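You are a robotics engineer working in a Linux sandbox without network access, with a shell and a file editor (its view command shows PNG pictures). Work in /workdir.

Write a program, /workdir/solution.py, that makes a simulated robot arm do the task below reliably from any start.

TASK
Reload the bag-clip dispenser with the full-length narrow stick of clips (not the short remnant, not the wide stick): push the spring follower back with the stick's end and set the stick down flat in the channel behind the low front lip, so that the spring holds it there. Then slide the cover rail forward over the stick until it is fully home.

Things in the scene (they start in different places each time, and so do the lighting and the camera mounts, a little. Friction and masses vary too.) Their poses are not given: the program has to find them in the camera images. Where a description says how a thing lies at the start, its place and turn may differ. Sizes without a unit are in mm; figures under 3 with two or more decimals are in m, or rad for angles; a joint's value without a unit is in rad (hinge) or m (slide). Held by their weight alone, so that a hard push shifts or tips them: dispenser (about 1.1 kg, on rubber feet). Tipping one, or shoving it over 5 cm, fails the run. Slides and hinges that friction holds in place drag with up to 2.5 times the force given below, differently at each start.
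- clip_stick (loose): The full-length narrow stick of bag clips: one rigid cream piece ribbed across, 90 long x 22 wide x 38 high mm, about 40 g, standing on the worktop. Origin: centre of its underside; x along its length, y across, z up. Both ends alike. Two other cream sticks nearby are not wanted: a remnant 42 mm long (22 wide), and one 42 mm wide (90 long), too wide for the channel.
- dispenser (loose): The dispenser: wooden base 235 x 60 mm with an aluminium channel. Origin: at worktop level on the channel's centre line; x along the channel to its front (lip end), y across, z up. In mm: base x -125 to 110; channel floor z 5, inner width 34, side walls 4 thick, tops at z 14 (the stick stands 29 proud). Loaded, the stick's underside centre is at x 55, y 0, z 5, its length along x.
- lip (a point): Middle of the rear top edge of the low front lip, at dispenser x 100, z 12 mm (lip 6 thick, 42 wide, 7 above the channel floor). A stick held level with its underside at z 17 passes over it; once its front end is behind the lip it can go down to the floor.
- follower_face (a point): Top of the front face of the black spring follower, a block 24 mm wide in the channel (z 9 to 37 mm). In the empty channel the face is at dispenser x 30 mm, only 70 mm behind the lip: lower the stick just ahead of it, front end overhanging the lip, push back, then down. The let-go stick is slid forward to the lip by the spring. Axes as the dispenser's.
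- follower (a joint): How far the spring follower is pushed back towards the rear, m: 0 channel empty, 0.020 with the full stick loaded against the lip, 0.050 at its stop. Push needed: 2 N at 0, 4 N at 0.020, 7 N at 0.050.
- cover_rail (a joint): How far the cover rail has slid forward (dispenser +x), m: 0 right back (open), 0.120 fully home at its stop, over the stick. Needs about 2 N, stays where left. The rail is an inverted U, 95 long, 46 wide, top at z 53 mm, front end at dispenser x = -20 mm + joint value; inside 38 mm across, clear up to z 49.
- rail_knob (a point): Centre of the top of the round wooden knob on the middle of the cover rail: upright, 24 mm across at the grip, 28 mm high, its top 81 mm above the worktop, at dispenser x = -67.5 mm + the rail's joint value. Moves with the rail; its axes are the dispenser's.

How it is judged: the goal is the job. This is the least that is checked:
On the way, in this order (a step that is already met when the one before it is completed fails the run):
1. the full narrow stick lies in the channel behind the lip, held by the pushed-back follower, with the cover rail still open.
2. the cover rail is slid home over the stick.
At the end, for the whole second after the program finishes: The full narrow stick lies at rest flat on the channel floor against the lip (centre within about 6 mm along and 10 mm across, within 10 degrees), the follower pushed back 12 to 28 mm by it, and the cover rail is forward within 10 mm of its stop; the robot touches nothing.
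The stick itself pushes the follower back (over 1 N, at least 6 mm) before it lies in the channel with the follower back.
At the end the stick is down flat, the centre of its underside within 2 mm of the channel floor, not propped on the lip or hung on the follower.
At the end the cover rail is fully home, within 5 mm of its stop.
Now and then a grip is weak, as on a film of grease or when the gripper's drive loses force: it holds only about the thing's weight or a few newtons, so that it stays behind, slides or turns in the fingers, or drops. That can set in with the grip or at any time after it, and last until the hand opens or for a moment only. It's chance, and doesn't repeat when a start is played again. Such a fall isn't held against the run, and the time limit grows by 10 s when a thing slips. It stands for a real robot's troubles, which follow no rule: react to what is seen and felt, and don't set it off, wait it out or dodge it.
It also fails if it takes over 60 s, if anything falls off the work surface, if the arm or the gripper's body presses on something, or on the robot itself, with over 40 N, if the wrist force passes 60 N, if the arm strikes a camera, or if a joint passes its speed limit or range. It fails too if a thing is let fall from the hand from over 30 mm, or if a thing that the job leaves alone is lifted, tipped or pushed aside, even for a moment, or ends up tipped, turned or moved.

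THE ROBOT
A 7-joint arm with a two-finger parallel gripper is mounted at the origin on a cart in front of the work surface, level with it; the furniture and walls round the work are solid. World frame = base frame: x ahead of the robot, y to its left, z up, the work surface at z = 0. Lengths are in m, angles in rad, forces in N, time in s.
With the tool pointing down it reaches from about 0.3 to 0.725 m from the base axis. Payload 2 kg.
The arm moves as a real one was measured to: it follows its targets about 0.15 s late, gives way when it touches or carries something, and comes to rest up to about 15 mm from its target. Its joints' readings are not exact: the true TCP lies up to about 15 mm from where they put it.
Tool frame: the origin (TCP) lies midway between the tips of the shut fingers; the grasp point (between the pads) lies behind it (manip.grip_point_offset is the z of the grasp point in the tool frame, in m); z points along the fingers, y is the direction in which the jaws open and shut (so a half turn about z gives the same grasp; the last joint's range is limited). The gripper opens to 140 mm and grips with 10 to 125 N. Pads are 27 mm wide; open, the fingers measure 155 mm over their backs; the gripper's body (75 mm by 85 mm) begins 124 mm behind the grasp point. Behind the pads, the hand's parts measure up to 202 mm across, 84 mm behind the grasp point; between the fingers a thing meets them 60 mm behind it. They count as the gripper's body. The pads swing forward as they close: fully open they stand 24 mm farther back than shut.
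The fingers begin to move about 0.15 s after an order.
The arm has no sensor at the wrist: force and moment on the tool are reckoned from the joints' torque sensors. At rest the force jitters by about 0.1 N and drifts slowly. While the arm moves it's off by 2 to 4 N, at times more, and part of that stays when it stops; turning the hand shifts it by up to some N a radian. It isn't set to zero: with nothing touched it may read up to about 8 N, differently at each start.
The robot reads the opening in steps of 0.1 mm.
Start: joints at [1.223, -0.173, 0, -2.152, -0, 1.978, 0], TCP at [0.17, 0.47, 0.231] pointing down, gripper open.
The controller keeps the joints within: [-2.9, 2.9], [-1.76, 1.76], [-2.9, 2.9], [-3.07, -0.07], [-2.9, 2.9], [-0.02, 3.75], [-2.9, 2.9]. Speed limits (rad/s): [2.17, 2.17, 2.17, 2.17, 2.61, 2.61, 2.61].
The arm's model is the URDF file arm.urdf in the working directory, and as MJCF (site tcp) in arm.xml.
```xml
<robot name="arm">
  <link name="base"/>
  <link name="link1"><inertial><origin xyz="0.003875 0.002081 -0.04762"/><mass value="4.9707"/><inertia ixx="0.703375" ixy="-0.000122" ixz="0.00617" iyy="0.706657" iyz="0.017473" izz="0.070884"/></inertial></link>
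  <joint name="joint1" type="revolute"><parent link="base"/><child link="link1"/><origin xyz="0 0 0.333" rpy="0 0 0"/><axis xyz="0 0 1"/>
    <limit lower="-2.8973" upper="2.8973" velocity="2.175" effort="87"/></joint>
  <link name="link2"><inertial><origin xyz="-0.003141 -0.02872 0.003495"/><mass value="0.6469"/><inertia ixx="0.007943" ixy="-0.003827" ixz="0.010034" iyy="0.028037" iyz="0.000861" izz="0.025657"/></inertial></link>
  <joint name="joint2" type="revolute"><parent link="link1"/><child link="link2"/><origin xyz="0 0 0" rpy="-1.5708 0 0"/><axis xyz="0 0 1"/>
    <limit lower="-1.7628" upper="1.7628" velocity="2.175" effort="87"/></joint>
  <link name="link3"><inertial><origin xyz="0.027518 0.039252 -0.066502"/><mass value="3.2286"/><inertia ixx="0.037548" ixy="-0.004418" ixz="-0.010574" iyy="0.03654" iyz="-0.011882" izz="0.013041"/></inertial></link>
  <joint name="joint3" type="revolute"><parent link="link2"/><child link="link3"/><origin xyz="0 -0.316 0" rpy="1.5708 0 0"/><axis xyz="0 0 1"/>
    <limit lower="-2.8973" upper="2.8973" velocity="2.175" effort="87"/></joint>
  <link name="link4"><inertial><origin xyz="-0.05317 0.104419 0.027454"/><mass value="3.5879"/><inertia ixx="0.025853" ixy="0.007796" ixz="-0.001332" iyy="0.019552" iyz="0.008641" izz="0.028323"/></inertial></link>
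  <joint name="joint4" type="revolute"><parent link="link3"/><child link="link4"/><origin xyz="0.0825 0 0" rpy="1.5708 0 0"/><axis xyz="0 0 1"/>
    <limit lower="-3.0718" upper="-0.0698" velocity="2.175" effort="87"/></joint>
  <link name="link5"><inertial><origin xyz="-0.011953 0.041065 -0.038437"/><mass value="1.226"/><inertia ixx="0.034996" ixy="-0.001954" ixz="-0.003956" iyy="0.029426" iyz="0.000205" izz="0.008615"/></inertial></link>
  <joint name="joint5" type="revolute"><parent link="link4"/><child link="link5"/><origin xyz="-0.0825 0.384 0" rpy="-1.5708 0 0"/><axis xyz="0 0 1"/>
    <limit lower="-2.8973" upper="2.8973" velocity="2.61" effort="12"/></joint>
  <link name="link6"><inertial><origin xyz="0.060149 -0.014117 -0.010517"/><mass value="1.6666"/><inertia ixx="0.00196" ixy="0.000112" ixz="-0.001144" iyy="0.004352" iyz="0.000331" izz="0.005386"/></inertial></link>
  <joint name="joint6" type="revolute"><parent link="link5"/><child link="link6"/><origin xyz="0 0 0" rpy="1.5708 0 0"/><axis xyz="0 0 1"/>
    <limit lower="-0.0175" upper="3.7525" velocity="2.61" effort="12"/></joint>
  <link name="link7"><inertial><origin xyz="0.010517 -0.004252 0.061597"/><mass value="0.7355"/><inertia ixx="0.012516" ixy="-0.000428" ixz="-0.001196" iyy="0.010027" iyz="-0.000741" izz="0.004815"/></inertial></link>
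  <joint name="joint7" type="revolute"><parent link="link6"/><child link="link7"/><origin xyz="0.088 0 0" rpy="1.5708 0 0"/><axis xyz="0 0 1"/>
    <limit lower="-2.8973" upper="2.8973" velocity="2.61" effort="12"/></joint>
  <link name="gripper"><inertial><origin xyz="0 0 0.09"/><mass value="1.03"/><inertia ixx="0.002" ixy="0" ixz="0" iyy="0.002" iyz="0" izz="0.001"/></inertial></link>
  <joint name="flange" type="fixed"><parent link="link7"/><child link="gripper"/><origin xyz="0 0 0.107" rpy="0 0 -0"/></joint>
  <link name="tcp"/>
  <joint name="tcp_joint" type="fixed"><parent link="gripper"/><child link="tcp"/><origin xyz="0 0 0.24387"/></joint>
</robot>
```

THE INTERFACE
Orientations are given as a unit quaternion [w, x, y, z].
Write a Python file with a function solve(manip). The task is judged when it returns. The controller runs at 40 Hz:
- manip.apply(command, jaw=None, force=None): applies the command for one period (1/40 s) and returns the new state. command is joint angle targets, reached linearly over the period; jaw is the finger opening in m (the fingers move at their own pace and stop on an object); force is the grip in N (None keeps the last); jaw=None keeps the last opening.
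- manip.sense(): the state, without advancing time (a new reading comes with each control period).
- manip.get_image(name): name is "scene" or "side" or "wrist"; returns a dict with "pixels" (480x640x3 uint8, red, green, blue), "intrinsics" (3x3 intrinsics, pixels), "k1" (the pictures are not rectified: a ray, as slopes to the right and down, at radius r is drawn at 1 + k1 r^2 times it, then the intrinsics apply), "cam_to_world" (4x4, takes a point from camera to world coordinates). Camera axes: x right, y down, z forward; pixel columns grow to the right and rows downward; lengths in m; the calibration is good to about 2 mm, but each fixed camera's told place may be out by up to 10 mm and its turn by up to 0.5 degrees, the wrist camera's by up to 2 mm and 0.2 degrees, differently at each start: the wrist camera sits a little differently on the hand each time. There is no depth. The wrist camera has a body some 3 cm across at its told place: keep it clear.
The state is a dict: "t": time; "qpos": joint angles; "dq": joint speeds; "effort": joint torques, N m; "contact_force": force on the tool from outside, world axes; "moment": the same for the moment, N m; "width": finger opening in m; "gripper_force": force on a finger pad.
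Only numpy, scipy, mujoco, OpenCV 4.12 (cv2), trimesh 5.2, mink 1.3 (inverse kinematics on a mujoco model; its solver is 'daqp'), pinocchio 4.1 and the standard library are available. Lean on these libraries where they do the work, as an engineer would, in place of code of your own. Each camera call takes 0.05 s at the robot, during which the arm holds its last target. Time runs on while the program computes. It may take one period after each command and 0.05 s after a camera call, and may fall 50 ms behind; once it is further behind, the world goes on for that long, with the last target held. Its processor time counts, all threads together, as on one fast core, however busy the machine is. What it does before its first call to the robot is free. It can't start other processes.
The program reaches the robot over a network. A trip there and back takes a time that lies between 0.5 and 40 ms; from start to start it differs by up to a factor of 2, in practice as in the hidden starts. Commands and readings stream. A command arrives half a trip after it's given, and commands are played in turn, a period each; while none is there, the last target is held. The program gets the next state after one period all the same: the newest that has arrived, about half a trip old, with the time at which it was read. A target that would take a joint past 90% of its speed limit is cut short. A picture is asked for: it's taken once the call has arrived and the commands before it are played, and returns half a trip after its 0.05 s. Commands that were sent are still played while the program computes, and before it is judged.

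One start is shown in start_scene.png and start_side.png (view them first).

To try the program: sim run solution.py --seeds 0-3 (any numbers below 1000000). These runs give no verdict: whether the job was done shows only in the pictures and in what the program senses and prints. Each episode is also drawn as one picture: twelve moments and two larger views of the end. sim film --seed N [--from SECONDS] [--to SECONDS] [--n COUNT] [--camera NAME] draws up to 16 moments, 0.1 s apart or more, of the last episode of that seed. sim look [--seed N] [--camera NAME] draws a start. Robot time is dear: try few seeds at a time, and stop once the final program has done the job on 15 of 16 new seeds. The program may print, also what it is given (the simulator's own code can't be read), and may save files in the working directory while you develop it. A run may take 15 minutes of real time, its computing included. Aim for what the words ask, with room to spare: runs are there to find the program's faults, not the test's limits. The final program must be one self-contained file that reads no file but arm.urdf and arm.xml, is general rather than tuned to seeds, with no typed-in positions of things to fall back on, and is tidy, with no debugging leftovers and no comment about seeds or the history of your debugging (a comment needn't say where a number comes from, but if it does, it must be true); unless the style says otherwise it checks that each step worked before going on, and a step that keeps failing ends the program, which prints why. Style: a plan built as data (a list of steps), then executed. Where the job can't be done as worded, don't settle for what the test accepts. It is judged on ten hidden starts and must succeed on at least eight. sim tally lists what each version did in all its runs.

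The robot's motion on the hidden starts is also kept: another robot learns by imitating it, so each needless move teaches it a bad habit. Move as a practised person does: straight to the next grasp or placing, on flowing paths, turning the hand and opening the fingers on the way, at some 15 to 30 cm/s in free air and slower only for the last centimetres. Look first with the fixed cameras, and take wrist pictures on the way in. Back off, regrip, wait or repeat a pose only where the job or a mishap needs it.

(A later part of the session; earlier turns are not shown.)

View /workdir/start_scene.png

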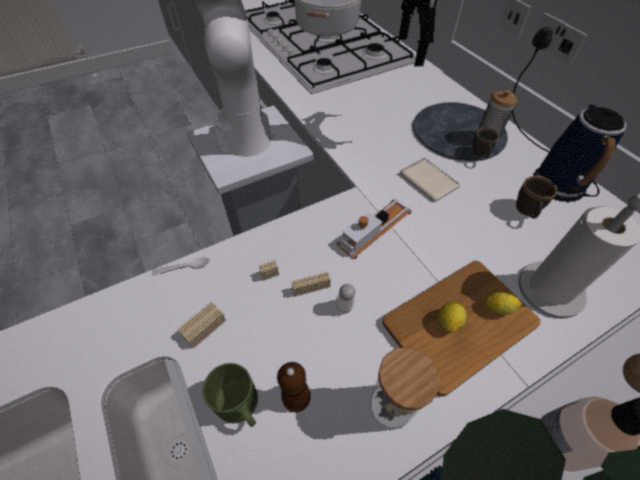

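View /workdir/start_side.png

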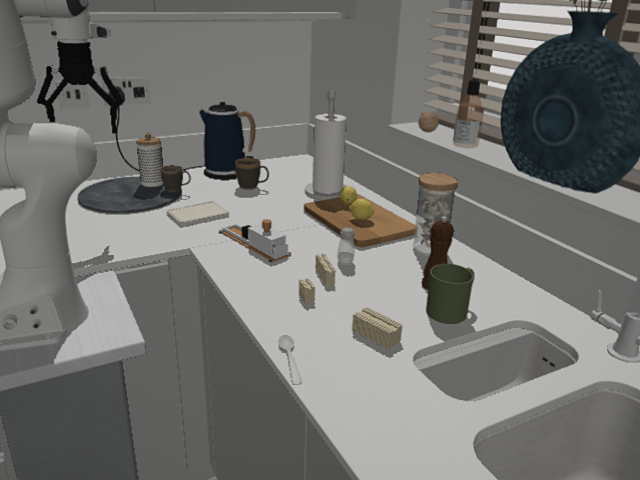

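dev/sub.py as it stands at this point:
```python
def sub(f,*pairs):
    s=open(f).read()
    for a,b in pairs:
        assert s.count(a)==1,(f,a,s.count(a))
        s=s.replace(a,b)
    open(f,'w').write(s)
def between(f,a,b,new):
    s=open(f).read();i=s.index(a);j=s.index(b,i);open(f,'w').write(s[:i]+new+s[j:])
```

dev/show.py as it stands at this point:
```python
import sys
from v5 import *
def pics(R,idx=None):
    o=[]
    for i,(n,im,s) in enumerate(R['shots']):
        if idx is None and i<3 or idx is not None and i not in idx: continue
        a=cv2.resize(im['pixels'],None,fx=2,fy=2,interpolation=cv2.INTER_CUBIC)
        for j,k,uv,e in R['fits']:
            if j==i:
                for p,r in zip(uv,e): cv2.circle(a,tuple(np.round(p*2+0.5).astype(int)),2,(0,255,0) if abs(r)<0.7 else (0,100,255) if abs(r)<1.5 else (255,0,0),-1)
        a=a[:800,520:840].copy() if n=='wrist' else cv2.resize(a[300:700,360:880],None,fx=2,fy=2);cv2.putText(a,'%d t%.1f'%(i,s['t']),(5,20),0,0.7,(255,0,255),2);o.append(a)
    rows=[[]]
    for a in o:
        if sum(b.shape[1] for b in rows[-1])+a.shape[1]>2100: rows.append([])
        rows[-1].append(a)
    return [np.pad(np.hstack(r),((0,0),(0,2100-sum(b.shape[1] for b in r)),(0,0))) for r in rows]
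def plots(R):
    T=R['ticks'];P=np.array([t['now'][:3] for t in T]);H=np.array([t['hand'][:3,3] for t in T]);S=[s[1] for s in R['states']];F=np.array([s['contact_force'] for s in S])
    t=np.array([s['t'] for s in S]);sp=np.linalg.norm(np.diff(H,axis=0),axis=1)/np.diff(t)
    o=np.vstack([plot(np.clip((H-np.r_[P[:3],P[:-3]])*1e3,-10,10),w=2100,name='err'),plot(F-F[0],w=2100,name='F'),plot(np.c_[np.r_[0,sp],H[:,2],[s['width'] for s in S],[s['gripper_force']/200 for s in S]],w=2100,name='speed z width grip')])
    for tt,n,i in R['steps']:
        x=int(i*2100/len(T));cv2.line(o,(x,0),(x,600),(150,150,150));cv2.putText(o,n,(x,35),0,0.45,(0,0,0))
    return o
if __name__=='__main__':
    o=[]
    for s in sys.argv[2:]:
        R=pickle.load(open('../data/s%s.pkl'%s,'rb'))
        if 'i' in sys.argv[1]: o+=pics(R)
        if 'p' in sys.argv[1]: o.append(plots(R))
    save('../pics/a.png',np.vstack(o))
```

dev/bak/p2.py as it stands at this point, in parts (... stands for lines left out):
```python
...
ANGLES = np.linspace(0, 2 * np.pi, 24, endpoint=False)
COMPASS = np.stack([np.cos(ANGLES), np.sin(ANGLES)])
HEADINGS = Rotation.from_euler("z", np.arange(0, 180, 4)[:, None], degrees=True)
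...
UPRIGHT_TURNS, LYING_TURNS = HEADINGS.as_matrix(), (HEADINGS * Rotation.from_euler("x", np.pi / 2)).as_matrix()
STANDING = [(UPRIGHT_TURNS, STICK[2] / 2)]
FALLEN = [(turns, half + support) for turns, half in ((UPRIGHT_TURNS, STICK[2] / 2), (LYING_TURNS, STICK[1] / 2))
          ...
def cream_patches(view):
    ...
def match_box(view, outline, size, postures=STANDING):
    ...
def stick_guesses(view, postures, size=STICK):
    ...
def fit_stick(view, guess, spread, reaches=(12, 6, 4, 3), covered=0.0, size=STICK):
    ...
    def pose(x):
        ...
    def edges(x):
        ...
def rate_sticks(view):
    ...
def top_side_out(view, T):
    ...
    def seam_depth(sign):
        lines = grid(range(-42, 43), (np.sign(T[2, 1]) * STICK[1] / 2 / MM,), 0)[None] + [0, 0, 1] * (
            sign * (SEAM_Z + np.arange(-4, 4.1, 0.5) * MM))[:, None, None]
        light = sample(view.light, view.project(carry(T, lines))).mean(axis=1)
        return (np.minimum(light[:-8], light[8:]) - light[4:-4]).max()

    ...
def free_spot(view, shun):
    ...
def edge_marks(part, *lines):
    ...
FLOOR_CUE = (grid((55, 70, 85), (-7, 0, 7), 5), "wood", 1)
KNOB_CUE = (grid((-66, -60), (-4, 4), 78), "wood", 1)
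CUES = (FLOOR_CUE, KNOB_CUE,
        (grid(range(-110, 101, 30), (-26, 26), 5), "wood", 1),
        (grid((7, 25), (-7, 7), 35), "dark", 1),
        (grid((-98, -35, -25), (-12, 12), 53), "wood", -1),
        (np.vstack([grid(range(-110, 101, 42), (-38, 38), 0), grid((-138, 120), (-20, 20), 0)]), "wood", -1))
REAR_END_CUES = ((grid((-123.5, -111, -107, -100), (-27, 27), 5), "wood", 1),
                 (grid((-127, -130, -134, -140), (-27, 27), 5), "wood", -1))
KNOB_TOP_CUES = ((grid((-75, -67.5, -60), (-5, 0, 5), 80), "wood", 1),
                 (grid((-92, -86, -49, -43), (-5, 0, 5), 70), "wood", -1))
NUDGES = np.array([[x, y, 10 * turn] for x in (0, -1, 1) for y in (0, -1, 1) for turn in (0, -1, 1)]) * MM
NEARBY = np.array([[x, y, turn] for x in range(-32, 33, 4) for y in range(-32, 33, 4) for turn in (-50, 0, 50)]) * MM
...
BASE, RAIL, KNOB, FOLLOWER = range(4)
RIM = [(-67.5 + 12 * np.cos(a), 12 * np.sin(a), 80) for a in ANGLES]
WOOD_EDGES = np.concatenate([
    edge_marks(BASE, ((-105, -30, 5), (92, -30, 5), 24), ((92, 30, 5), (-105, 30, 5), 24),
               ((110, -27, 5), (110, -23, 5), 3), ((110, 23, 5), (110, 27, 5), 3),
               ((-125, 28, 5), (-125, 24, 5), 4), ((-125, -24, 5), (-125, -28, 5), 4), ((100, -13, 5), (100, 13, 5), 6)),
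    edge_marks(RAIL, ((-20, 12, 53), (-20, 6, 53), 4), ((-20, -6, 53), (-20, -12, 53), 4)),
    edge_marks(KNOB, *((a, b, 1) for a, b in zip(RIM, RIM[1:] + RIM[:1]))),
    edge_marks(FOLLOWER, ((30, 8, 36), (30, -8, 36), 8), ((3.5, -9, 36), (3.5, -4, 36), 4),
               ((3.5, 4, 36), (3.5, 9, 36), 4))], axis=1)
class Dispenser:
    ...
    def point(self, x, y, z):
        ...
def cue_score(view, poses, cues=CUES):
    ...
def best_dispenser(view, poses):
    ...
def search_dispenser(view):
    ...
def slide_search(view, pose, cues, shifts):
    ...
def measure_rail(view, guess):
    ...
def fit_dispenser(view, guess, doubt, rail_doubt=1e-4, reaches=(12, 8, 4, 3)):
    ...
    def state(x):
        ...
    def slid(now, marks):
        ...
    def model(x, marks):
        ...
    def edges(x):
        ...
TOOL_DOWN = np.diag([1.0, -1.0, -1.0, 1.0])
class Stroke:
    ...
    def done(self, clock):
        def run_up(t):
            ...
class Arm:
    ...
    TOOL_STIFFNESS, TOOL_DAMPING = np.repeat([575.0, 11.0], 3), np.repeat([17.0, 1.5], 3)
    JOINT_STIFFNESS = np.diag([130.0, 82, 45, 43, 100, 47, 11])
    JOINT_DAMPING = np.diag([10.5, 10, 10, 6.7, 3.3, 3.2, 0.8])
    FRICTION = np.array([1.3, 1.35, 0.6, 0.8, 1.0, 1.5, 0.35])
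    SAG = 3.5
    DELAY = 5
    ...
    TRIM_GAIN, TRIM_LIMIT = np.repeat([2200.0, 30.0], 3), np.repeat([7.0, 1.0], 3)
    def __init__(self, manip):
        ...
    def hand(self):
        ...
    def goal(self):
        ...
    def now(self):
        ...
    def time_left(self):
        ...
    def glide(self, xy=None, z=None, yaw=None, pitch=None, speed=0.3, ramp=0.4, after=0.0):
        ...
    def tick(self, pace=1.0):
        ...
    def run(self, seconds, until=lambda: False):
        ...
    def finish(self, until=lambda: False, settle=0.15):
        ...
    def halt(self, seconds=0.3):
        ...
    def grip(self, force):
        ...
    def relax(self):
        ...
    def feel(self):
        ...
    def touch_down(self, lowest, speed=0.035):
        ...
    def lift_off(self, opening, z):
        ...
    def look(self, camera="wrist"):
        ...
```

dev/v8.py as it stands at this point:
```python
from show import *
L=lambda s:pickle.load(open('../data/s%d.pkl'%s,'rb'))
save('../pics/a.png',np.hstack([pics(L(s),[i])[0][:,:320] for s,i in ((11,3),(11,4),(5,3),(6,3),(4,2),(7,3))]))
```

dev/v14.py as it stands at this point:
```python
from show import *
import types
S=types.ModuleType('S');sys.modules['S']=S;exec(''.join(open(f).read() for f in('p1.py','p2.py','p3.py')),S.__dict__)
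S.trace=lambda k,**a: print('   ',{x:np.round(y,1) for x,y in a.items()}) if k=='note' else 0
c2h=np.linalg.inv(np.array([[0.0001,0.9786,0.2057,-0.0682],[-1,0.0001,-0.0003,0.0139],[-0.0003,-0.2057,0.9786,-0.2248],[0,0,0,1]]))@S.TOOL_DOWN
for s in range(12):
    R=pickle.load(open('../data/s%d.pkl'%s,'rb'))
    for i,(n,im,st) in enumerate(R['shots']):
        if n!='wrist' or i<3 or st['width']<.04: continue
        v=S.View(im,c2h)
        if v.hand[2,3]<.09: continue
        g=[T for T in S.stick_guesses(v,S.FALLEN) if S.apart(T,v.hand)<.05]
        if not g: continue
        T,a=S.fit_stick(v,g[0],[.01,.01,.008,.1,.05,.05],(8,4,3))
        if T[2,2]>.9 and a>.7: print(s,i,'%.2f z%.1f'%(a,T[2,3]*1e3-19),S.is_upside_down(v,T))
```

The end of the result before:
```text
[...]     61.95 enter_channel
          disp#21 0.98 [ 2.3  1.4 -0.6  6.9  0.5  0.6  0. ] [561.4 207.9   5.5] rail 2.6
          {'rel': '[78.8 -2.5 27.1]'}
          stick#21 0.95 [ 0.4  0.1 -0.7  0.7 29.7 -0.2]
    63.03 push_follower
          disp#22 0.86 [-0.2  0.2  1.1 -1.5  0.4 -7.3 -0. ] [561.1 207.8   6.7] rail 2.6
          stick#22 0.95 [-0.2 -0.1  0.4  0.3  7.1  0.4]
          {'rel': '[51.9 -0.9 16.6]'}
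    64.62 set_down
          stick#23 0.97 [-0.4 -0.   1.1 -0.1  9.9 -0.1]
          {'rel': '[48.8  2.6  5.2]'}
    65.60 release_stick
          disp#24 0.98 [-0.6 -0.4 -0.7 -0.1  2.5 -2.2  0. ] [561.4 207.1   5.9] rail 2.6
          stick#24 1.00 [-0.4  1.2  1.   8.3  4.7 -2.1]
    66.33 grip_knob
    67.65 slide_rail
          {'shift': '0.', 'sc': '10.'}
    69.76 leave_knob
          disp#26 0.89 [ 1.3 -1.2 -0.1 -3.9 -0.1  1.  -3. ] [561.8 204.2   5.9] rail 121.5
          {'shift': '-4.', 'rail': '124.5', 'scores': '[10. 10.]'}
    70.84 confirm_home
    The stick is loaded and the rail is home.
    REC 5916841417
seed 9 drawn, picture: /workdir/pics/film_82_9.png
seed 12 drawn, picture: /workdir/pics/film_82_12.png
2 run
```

```bash
cd /workdir/dev && cat > v15.py <<'E'
from show import *
o=[]
for a in sys.argv[1:]:
    s,idx=a.split(':');R=pickle.load(open('../data/s%s.pkl'%s,'rb'))
    for i in map(int,idx.split(',')):
        im=R['shots'][i][1]['pixels'];uv=np.vstack([f[2] for f in R['fits'] if f[0]==i][:1]);c=uv.mean(0).astype(int)
        c=np.clip(c,[85,85],[555,395]);b=cv2.resize(im[c[1]-85:c[1]+85,c[0]-85:c[0]+85],None,fx=3,fy=3,interpolation=cv2.INTER_CUBIC)
        b=(255*(b/255)**.6).astype(np.uint8);cv2.putText(b,'%s #%d'%(s,i),(5,20),0,.7,(255,0,255),2);o.append(b)
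o+=[0*o[0]]*(-len(o)%4);save('../pics/a.png',np.vstack([np.hstack(o[i:i+4]) for i in range(0,len(o),4)]))
E
python v15.py 9:6,7,8,9 12:6,7,8,9,10,11,16,17; cp ../pics/a.png ../pics/b.png; python show.py p 9 12
```

View /workdir/pics/b.png

View /workdir/pics/a.png

View /workdir/pics/film_82_9.png

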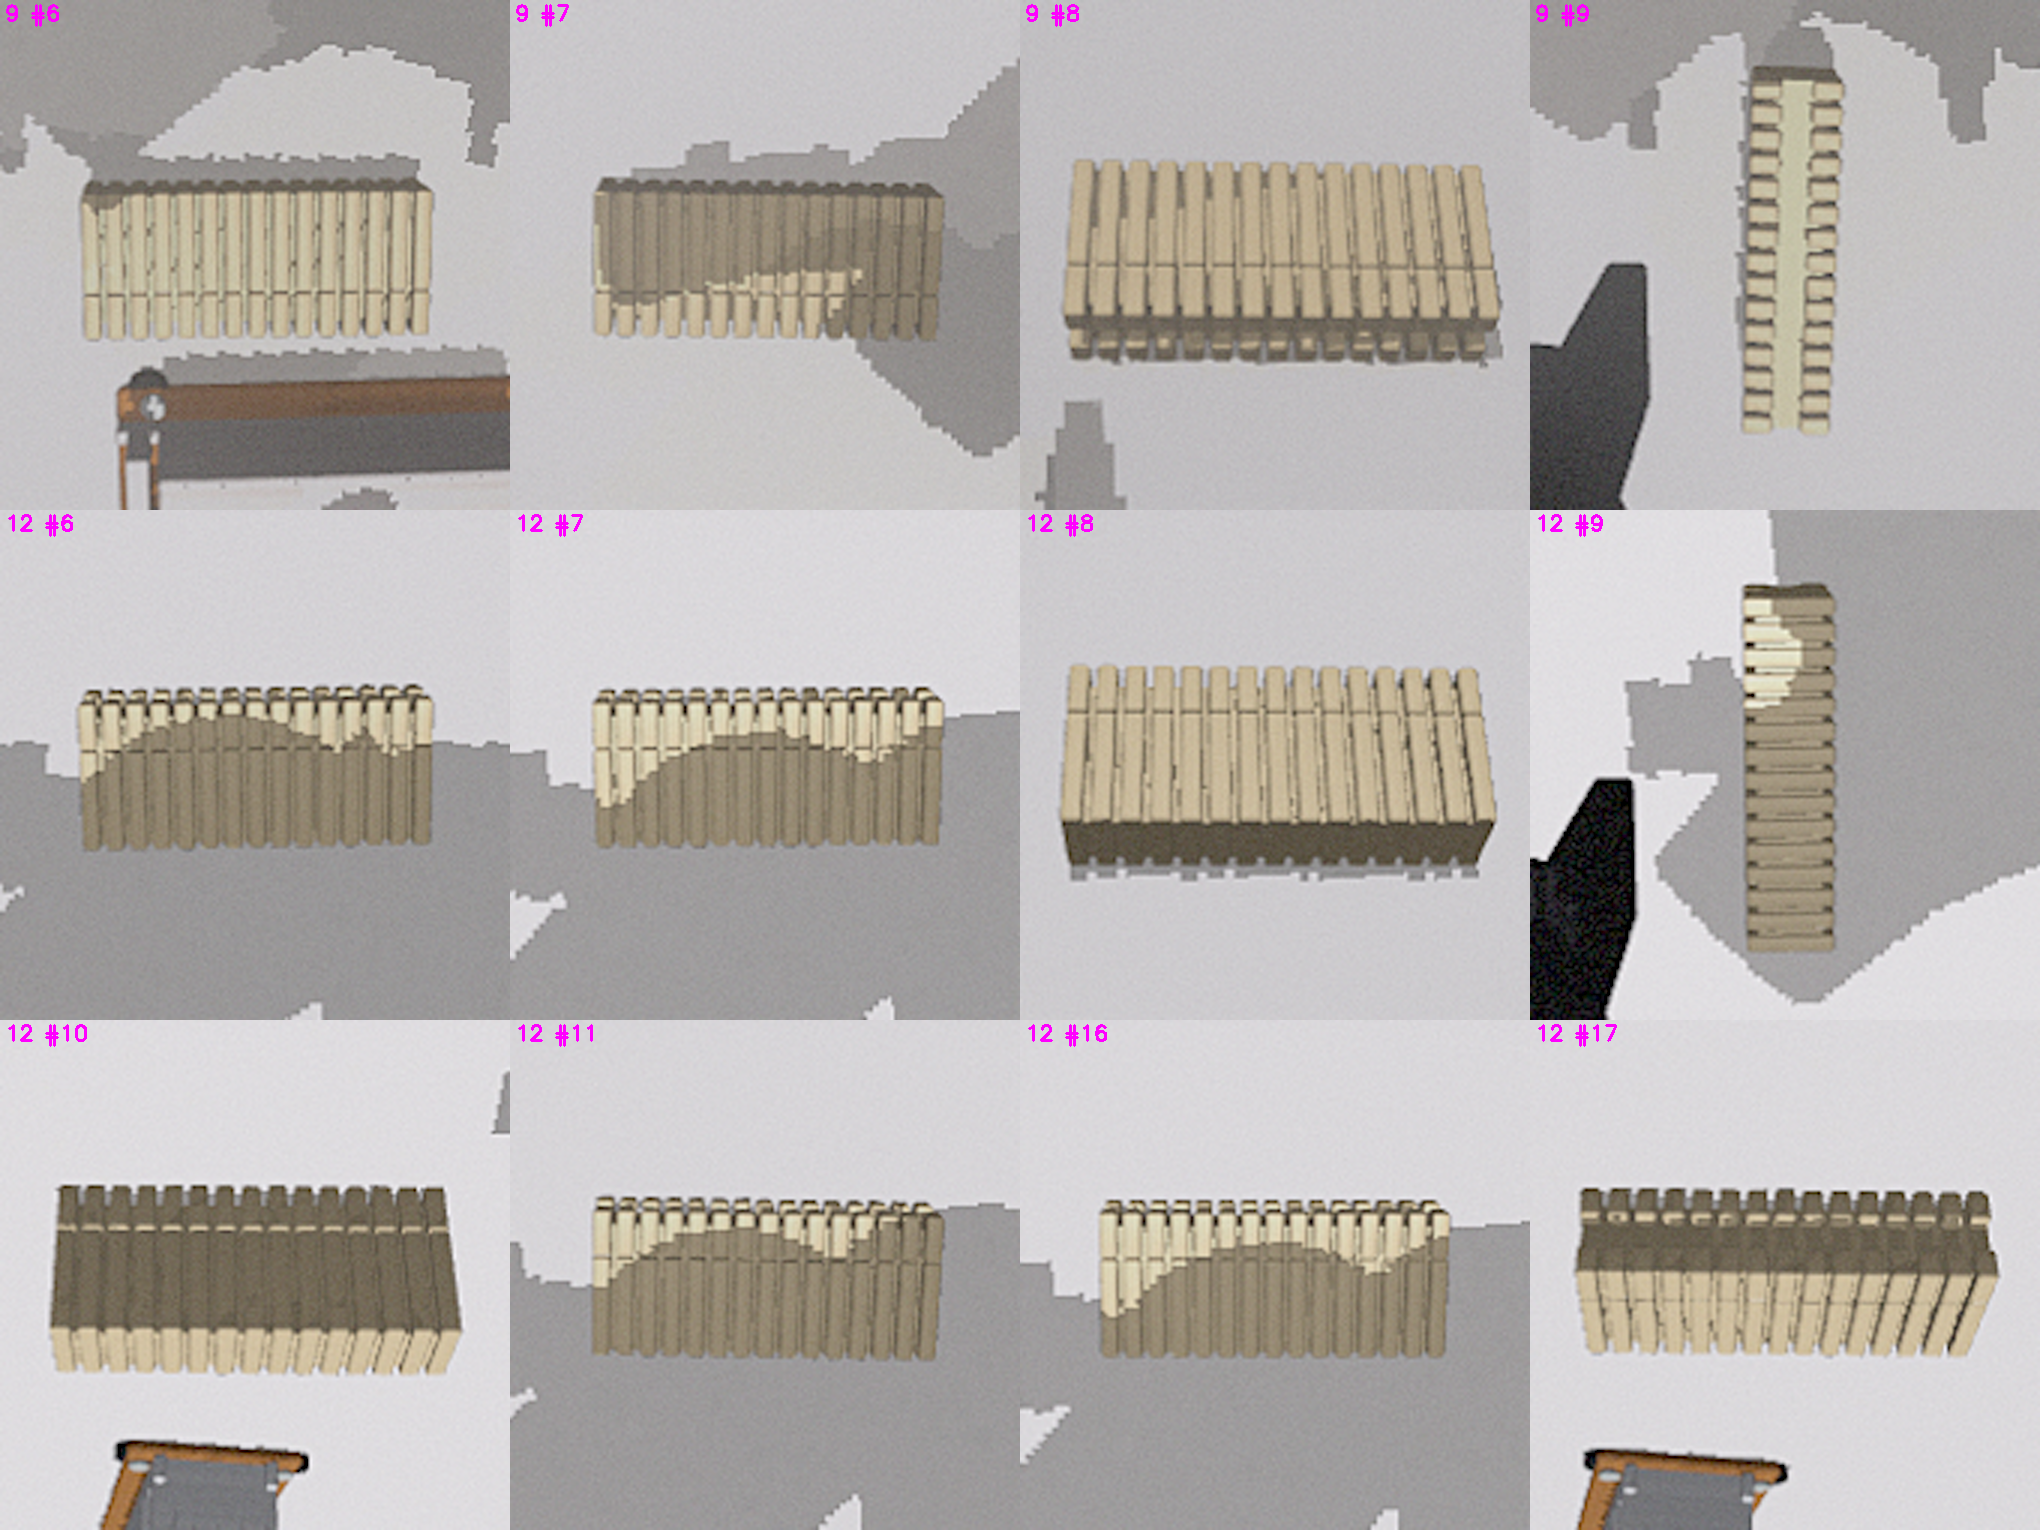

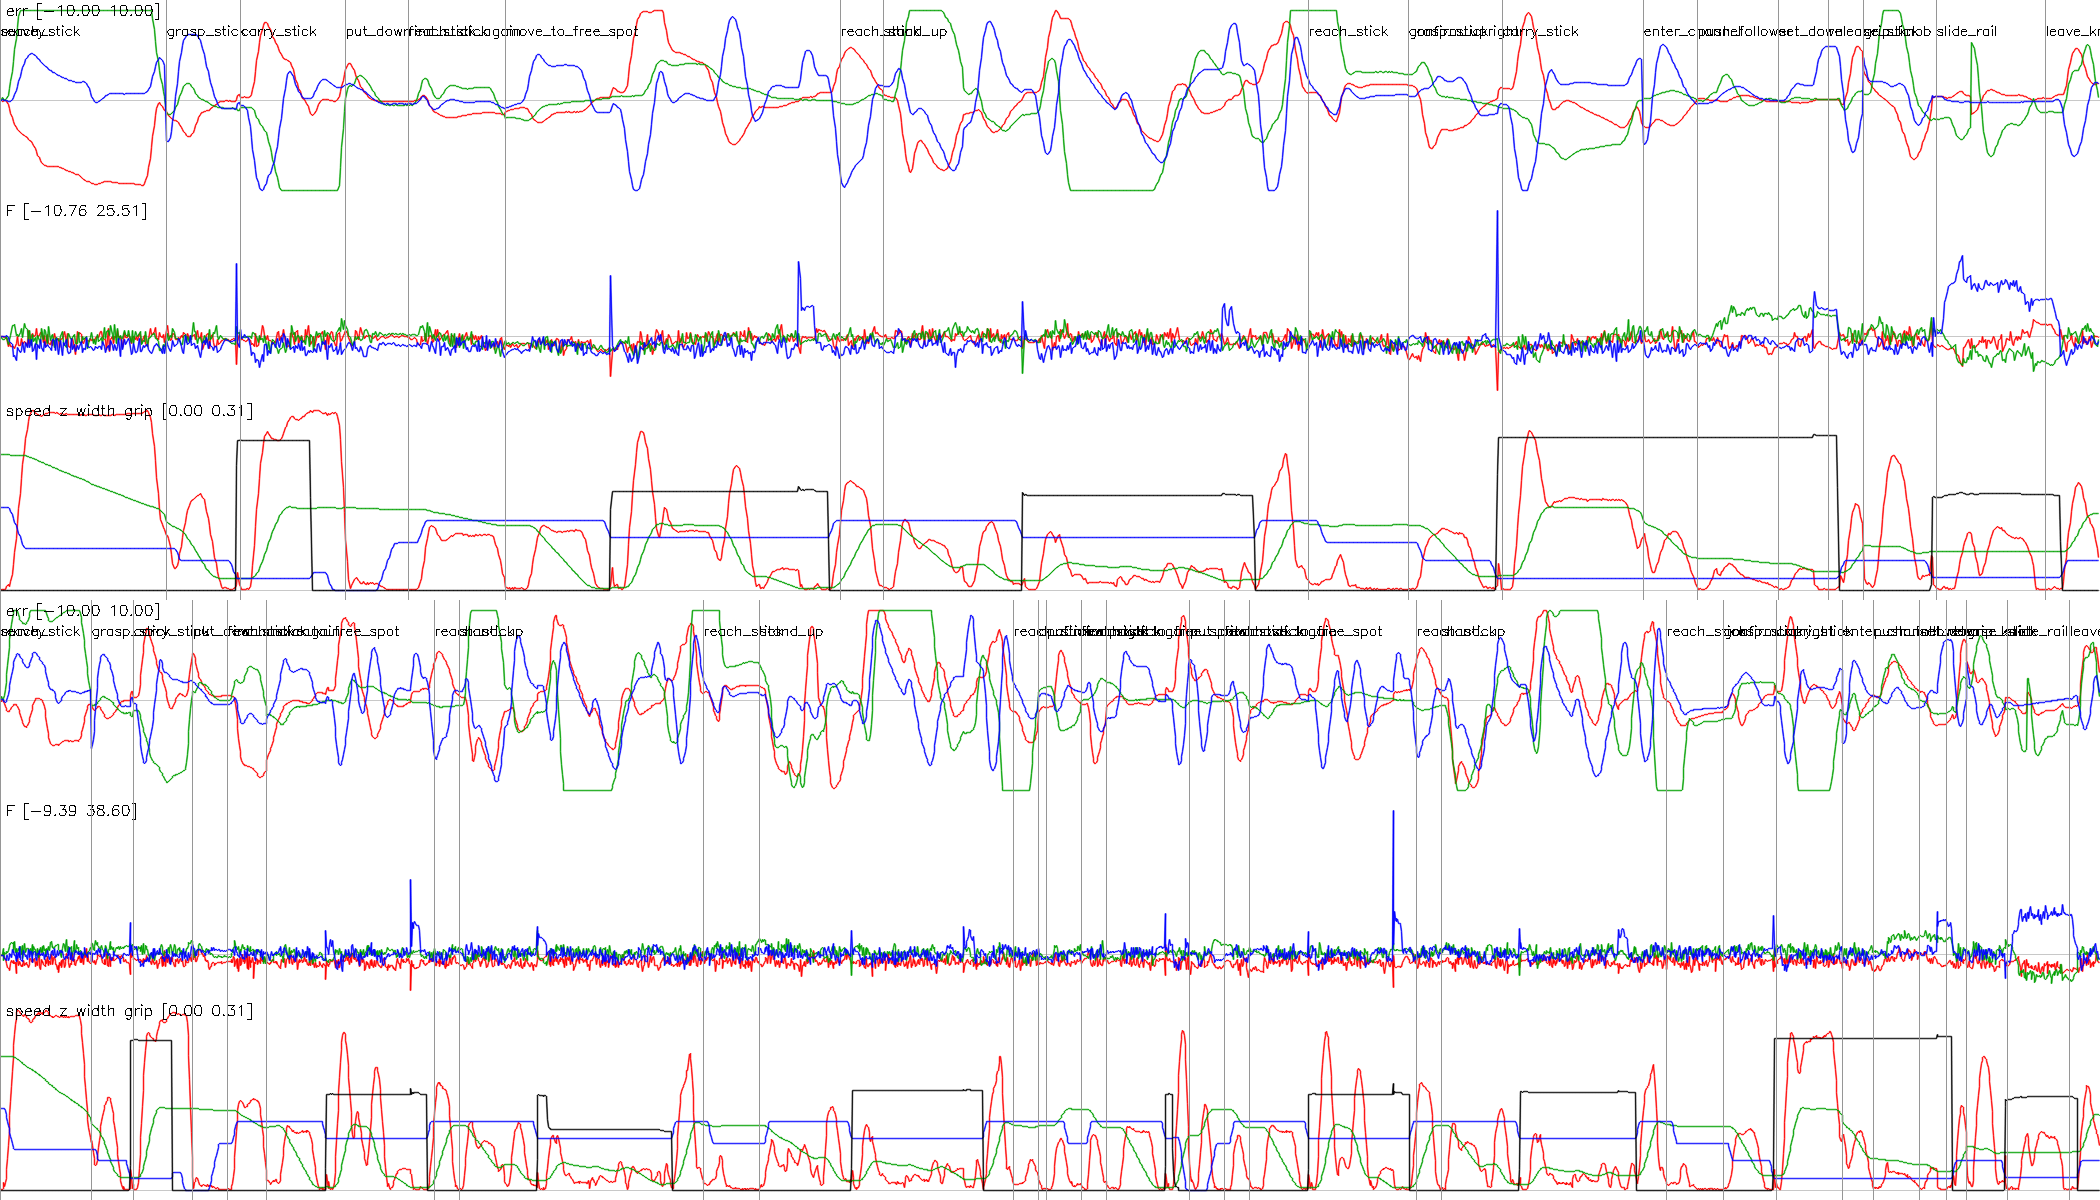

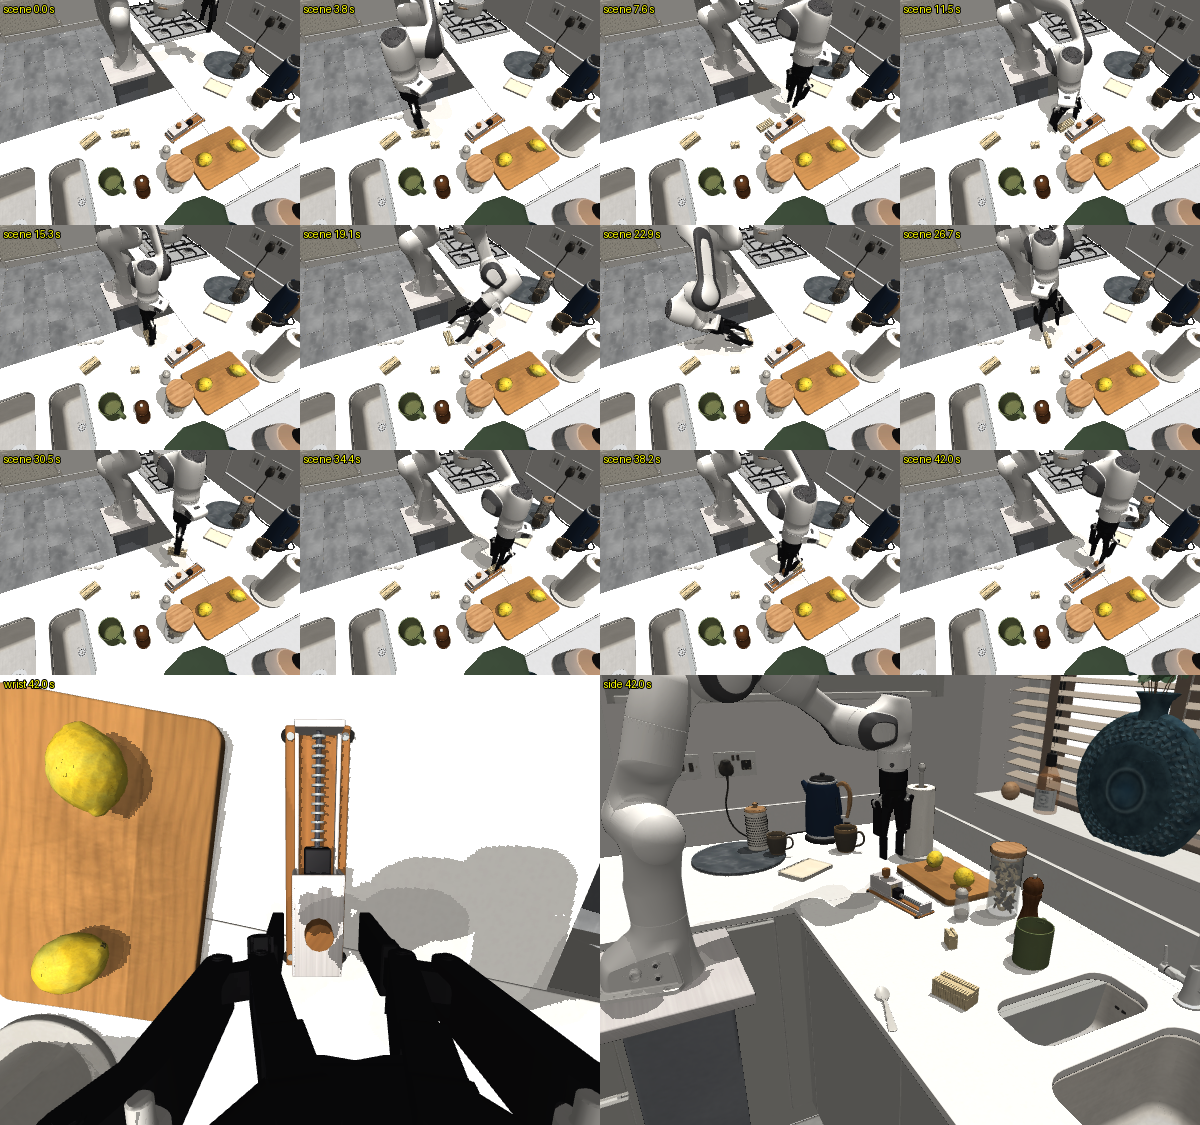

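```bash
cd /workdir/dev && python - <<'E'
from sub import *
sub('p2.py',("""        light = sample(view.light, view.project(carry(T, lines))).mean(axis=1)
        return (np.minimum(light[:-8], light[8:]) - light[4:-4]).max()
""","""        light = sample(view.light, view.project(carry(T, lines)))
        return np.clip(np.minimum(light[:-6], light[6:]) - light[3:-3], 0, 0.1).mean(axis=1).max()
"""))
E
cat > v16.py <<'E'
from show import *
import types
S=types.ModuleType('S');sys.modules['S']=S;exec(''.join(open(f).read() for f in('p1.py','p2.py','p3.py')),S.__dict__)
S.trace=lambda k,**a: print('   ',{x:np.round(y,1) for x,y in a.items()}) if k=='note' else 0
c2h=np.linalg.inv(np.array([[0.0001,0.9786,0.2057,-0.0682],[-1,0.0001,-0.0003,0.0139],[-0.0003,-0.2057,0.9786,-0.2248],[0,0,0,1]]))@S.TOOL_DOWN
for s in (9,12):
    R=pickle.load(open('../data/s%d.pkl'%s,'rb'))
    for i,(n,im,st) in enumerate(R['shots']):
        if n!='wrist' or i<3 or st['width']<.04: continue
        v=S.View(im,c2h)
        if v.hand[2,3]<.09: continue
        g=[T for T in S.stick_guesses(v,S.FALLEN) if S.apart(T,v.hand)<.05]
        if not g: continue
        T,a=S.fit_stick(v,g[0],[.01,.01,.008,.1,.1,.1],(8,4,3))
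        if abs(T[2,2])<.7 and a>.7: U=S.top_side_out(v,T);print(s,i,'%.2f z%.1f'%(a,T[2,3]*1e3-11),'top toward image', v.project(S.carry(U,np.array([0,0,.02])))-v.project(U[:3,3]))
    dq=np.array([x[1]['dq'] for x in R['states']]);Q=np.array([x[1]['qpos'] for x in R['states']]);r=np.abs(dq)/[2.17,2.17,2.17,2.17,2.61,2.61,2.61]
    for (t,n,i),(_,_,j) in zip(R['steps'],R['steps'][1:]):
        if j>i and r[i:j].max()>.45: k=i+r[i:j].max(1).argmax();print(n,'%.2f'%r[k].max(),r[k].argmax(),'dt %.2f'%((k-i)/40),Q[k],R['ticks'][k]['now'],'q range',Q[i:j].min(0),Q[i:j].max(0))
E
python v16.py
```

```text
    {'seam': array([7.5, 0.9], dtype=float32)}
9 6 0.99 z4.1 top toward image [-0.  24.6]
    {'seam': array([5.9, 0.4], dtype=float32)}
9 7 0.97 z2.8 top toward image [-0.6 24.4]
move_to_free_spot 0.45 6 dt 3.62 [-0.1 -0.   0.  -2.3 -0.   2.3 -1.2] [ 0.5 -0.   0.1  1.3 -0. ] q range [-0.1 -0.1 -0.  -2.5 -0.   2.2 -1.6] [ 0.   0.4  0.  -2.1  0.   2.6 -0.2]
stand_up 0.56 6 dt 4.25 [-0.1  0.  -0.  -2.5 -0.   2.5 -1.6] [ 0.5 -0.   0.   1.5 -0.1] q range [-0.5 -0.1 -0.  -2.5 -0.8  1.9 -2.6] [ 0.4  0.4  0.  -2.1  0.8  2.5 -0.6]
reach_stick 0.76 6 dt 0.42 [-0.1 -0.1  0.  -2.4  0.2  2.3 -1.6] [ 0.5 -0.   0.1  1.2 -0. ] q range [-0.3 -0.1  0.  -2.4  0.   2.1 -2.1] [-0.1 -0.   0.  -2.3  0.5  2.3  0. ]
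    {'seam': array([5.2, 0.3], dtype=float32)}
12 6 0.97 z4.5 top toward image [ -0.2 -25.3]
    {'seam': array([0.3, 6.1], dtype=float32)}
12 7 0.97 z3.6 top toward image [  0.1 -25. ]
    {'seam': array([0.3, 6.1], dtype=float32)}
12 11 0.97 z3.8 top toward image [  0.9 -25. ]
    {'seam': array([0.4, 5.9], dtype=float32)}
12 12 0.97 z3.6 top toward image [  0.6 -23. ]
    {'seam': array([0.3, 6.2], dtype=float32)}
12 13 0.94 z3.7 top toward image [ -0.2 -25.2]
    {'seam': array([0.3, 4.6], dtype=float32)}
12 14 0.95 z3.7 top toward image [  0.2 -23.2]
    {'seam': array([0.3, 6.2], dtype=float32)}
12 15 0.99 z3.7 top toward image [  0.3 -25.2]
    {'seam': array([0.3, 4.8], dtype=float32)}
12 16 0.99 z3.8 top toward image [  0.3 -24.9]
reach_stick 0.54 6 dt 0.50 [ 0.1  0.  -0.  -2.2  0.   2.2 -0.8] [0.5 0.1 0.1 1.1 0. ] q range [-0.1  0.  -0.  -2.2 -0.   2.2 -1.8] [ 0.2  0.1  0.  -2.2  0.   2.3 -0.5]
stand_up 0.53 6 dt 4.25 [-0.1  0.1 -0.  -2.4 -0.   2.5 -1.6] [ 0.5 -0.   0.   1.5 -0.1] q range [-0.5 -0.1 -0.  -2.4 -0.8  1.9 -2.5] [ 0.4  0.5  0.  -2.1  0.8  2.5 -0.6]
reach_stick 0.75 6 dt 0.40 [-0.1 -0.   0.  -2.3  0.2  2.3 -1.6] [ 0.5 -0.   0.1  1.2 -0. ] q range [-0.3 -0.   0.  -2.3  0.   2.1 -2.1] [-0.1  0.   0.  -2.3  0.5  2.3  0. ]
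stand_up 0.91 6 dt 0.85 [-0.2 -0.1 -0.  -2.6  0.4  2.7 -1. ] [ 0.5 -0.1  0.1  0.6 -0.4] q range [-0.6 -0.1 -0.  -2.6 -0.8  1.9 -2.5] [ 0.3  0.4  0.  -2.   0.8  2.7  0. ]
stand_up 0.56 6 dt 4.25 [-0.1  0.1  0.  -2.4  0.   2.5 -1.5] [ 0.5 -0.   0.   1.5  0.1] q range [-0.6 -0.1 -0.  -2.4 -0.8  1.9 -2.6] [ 0.3  0.4  0.  -2.1  0.8  2.5 -0.6]
```

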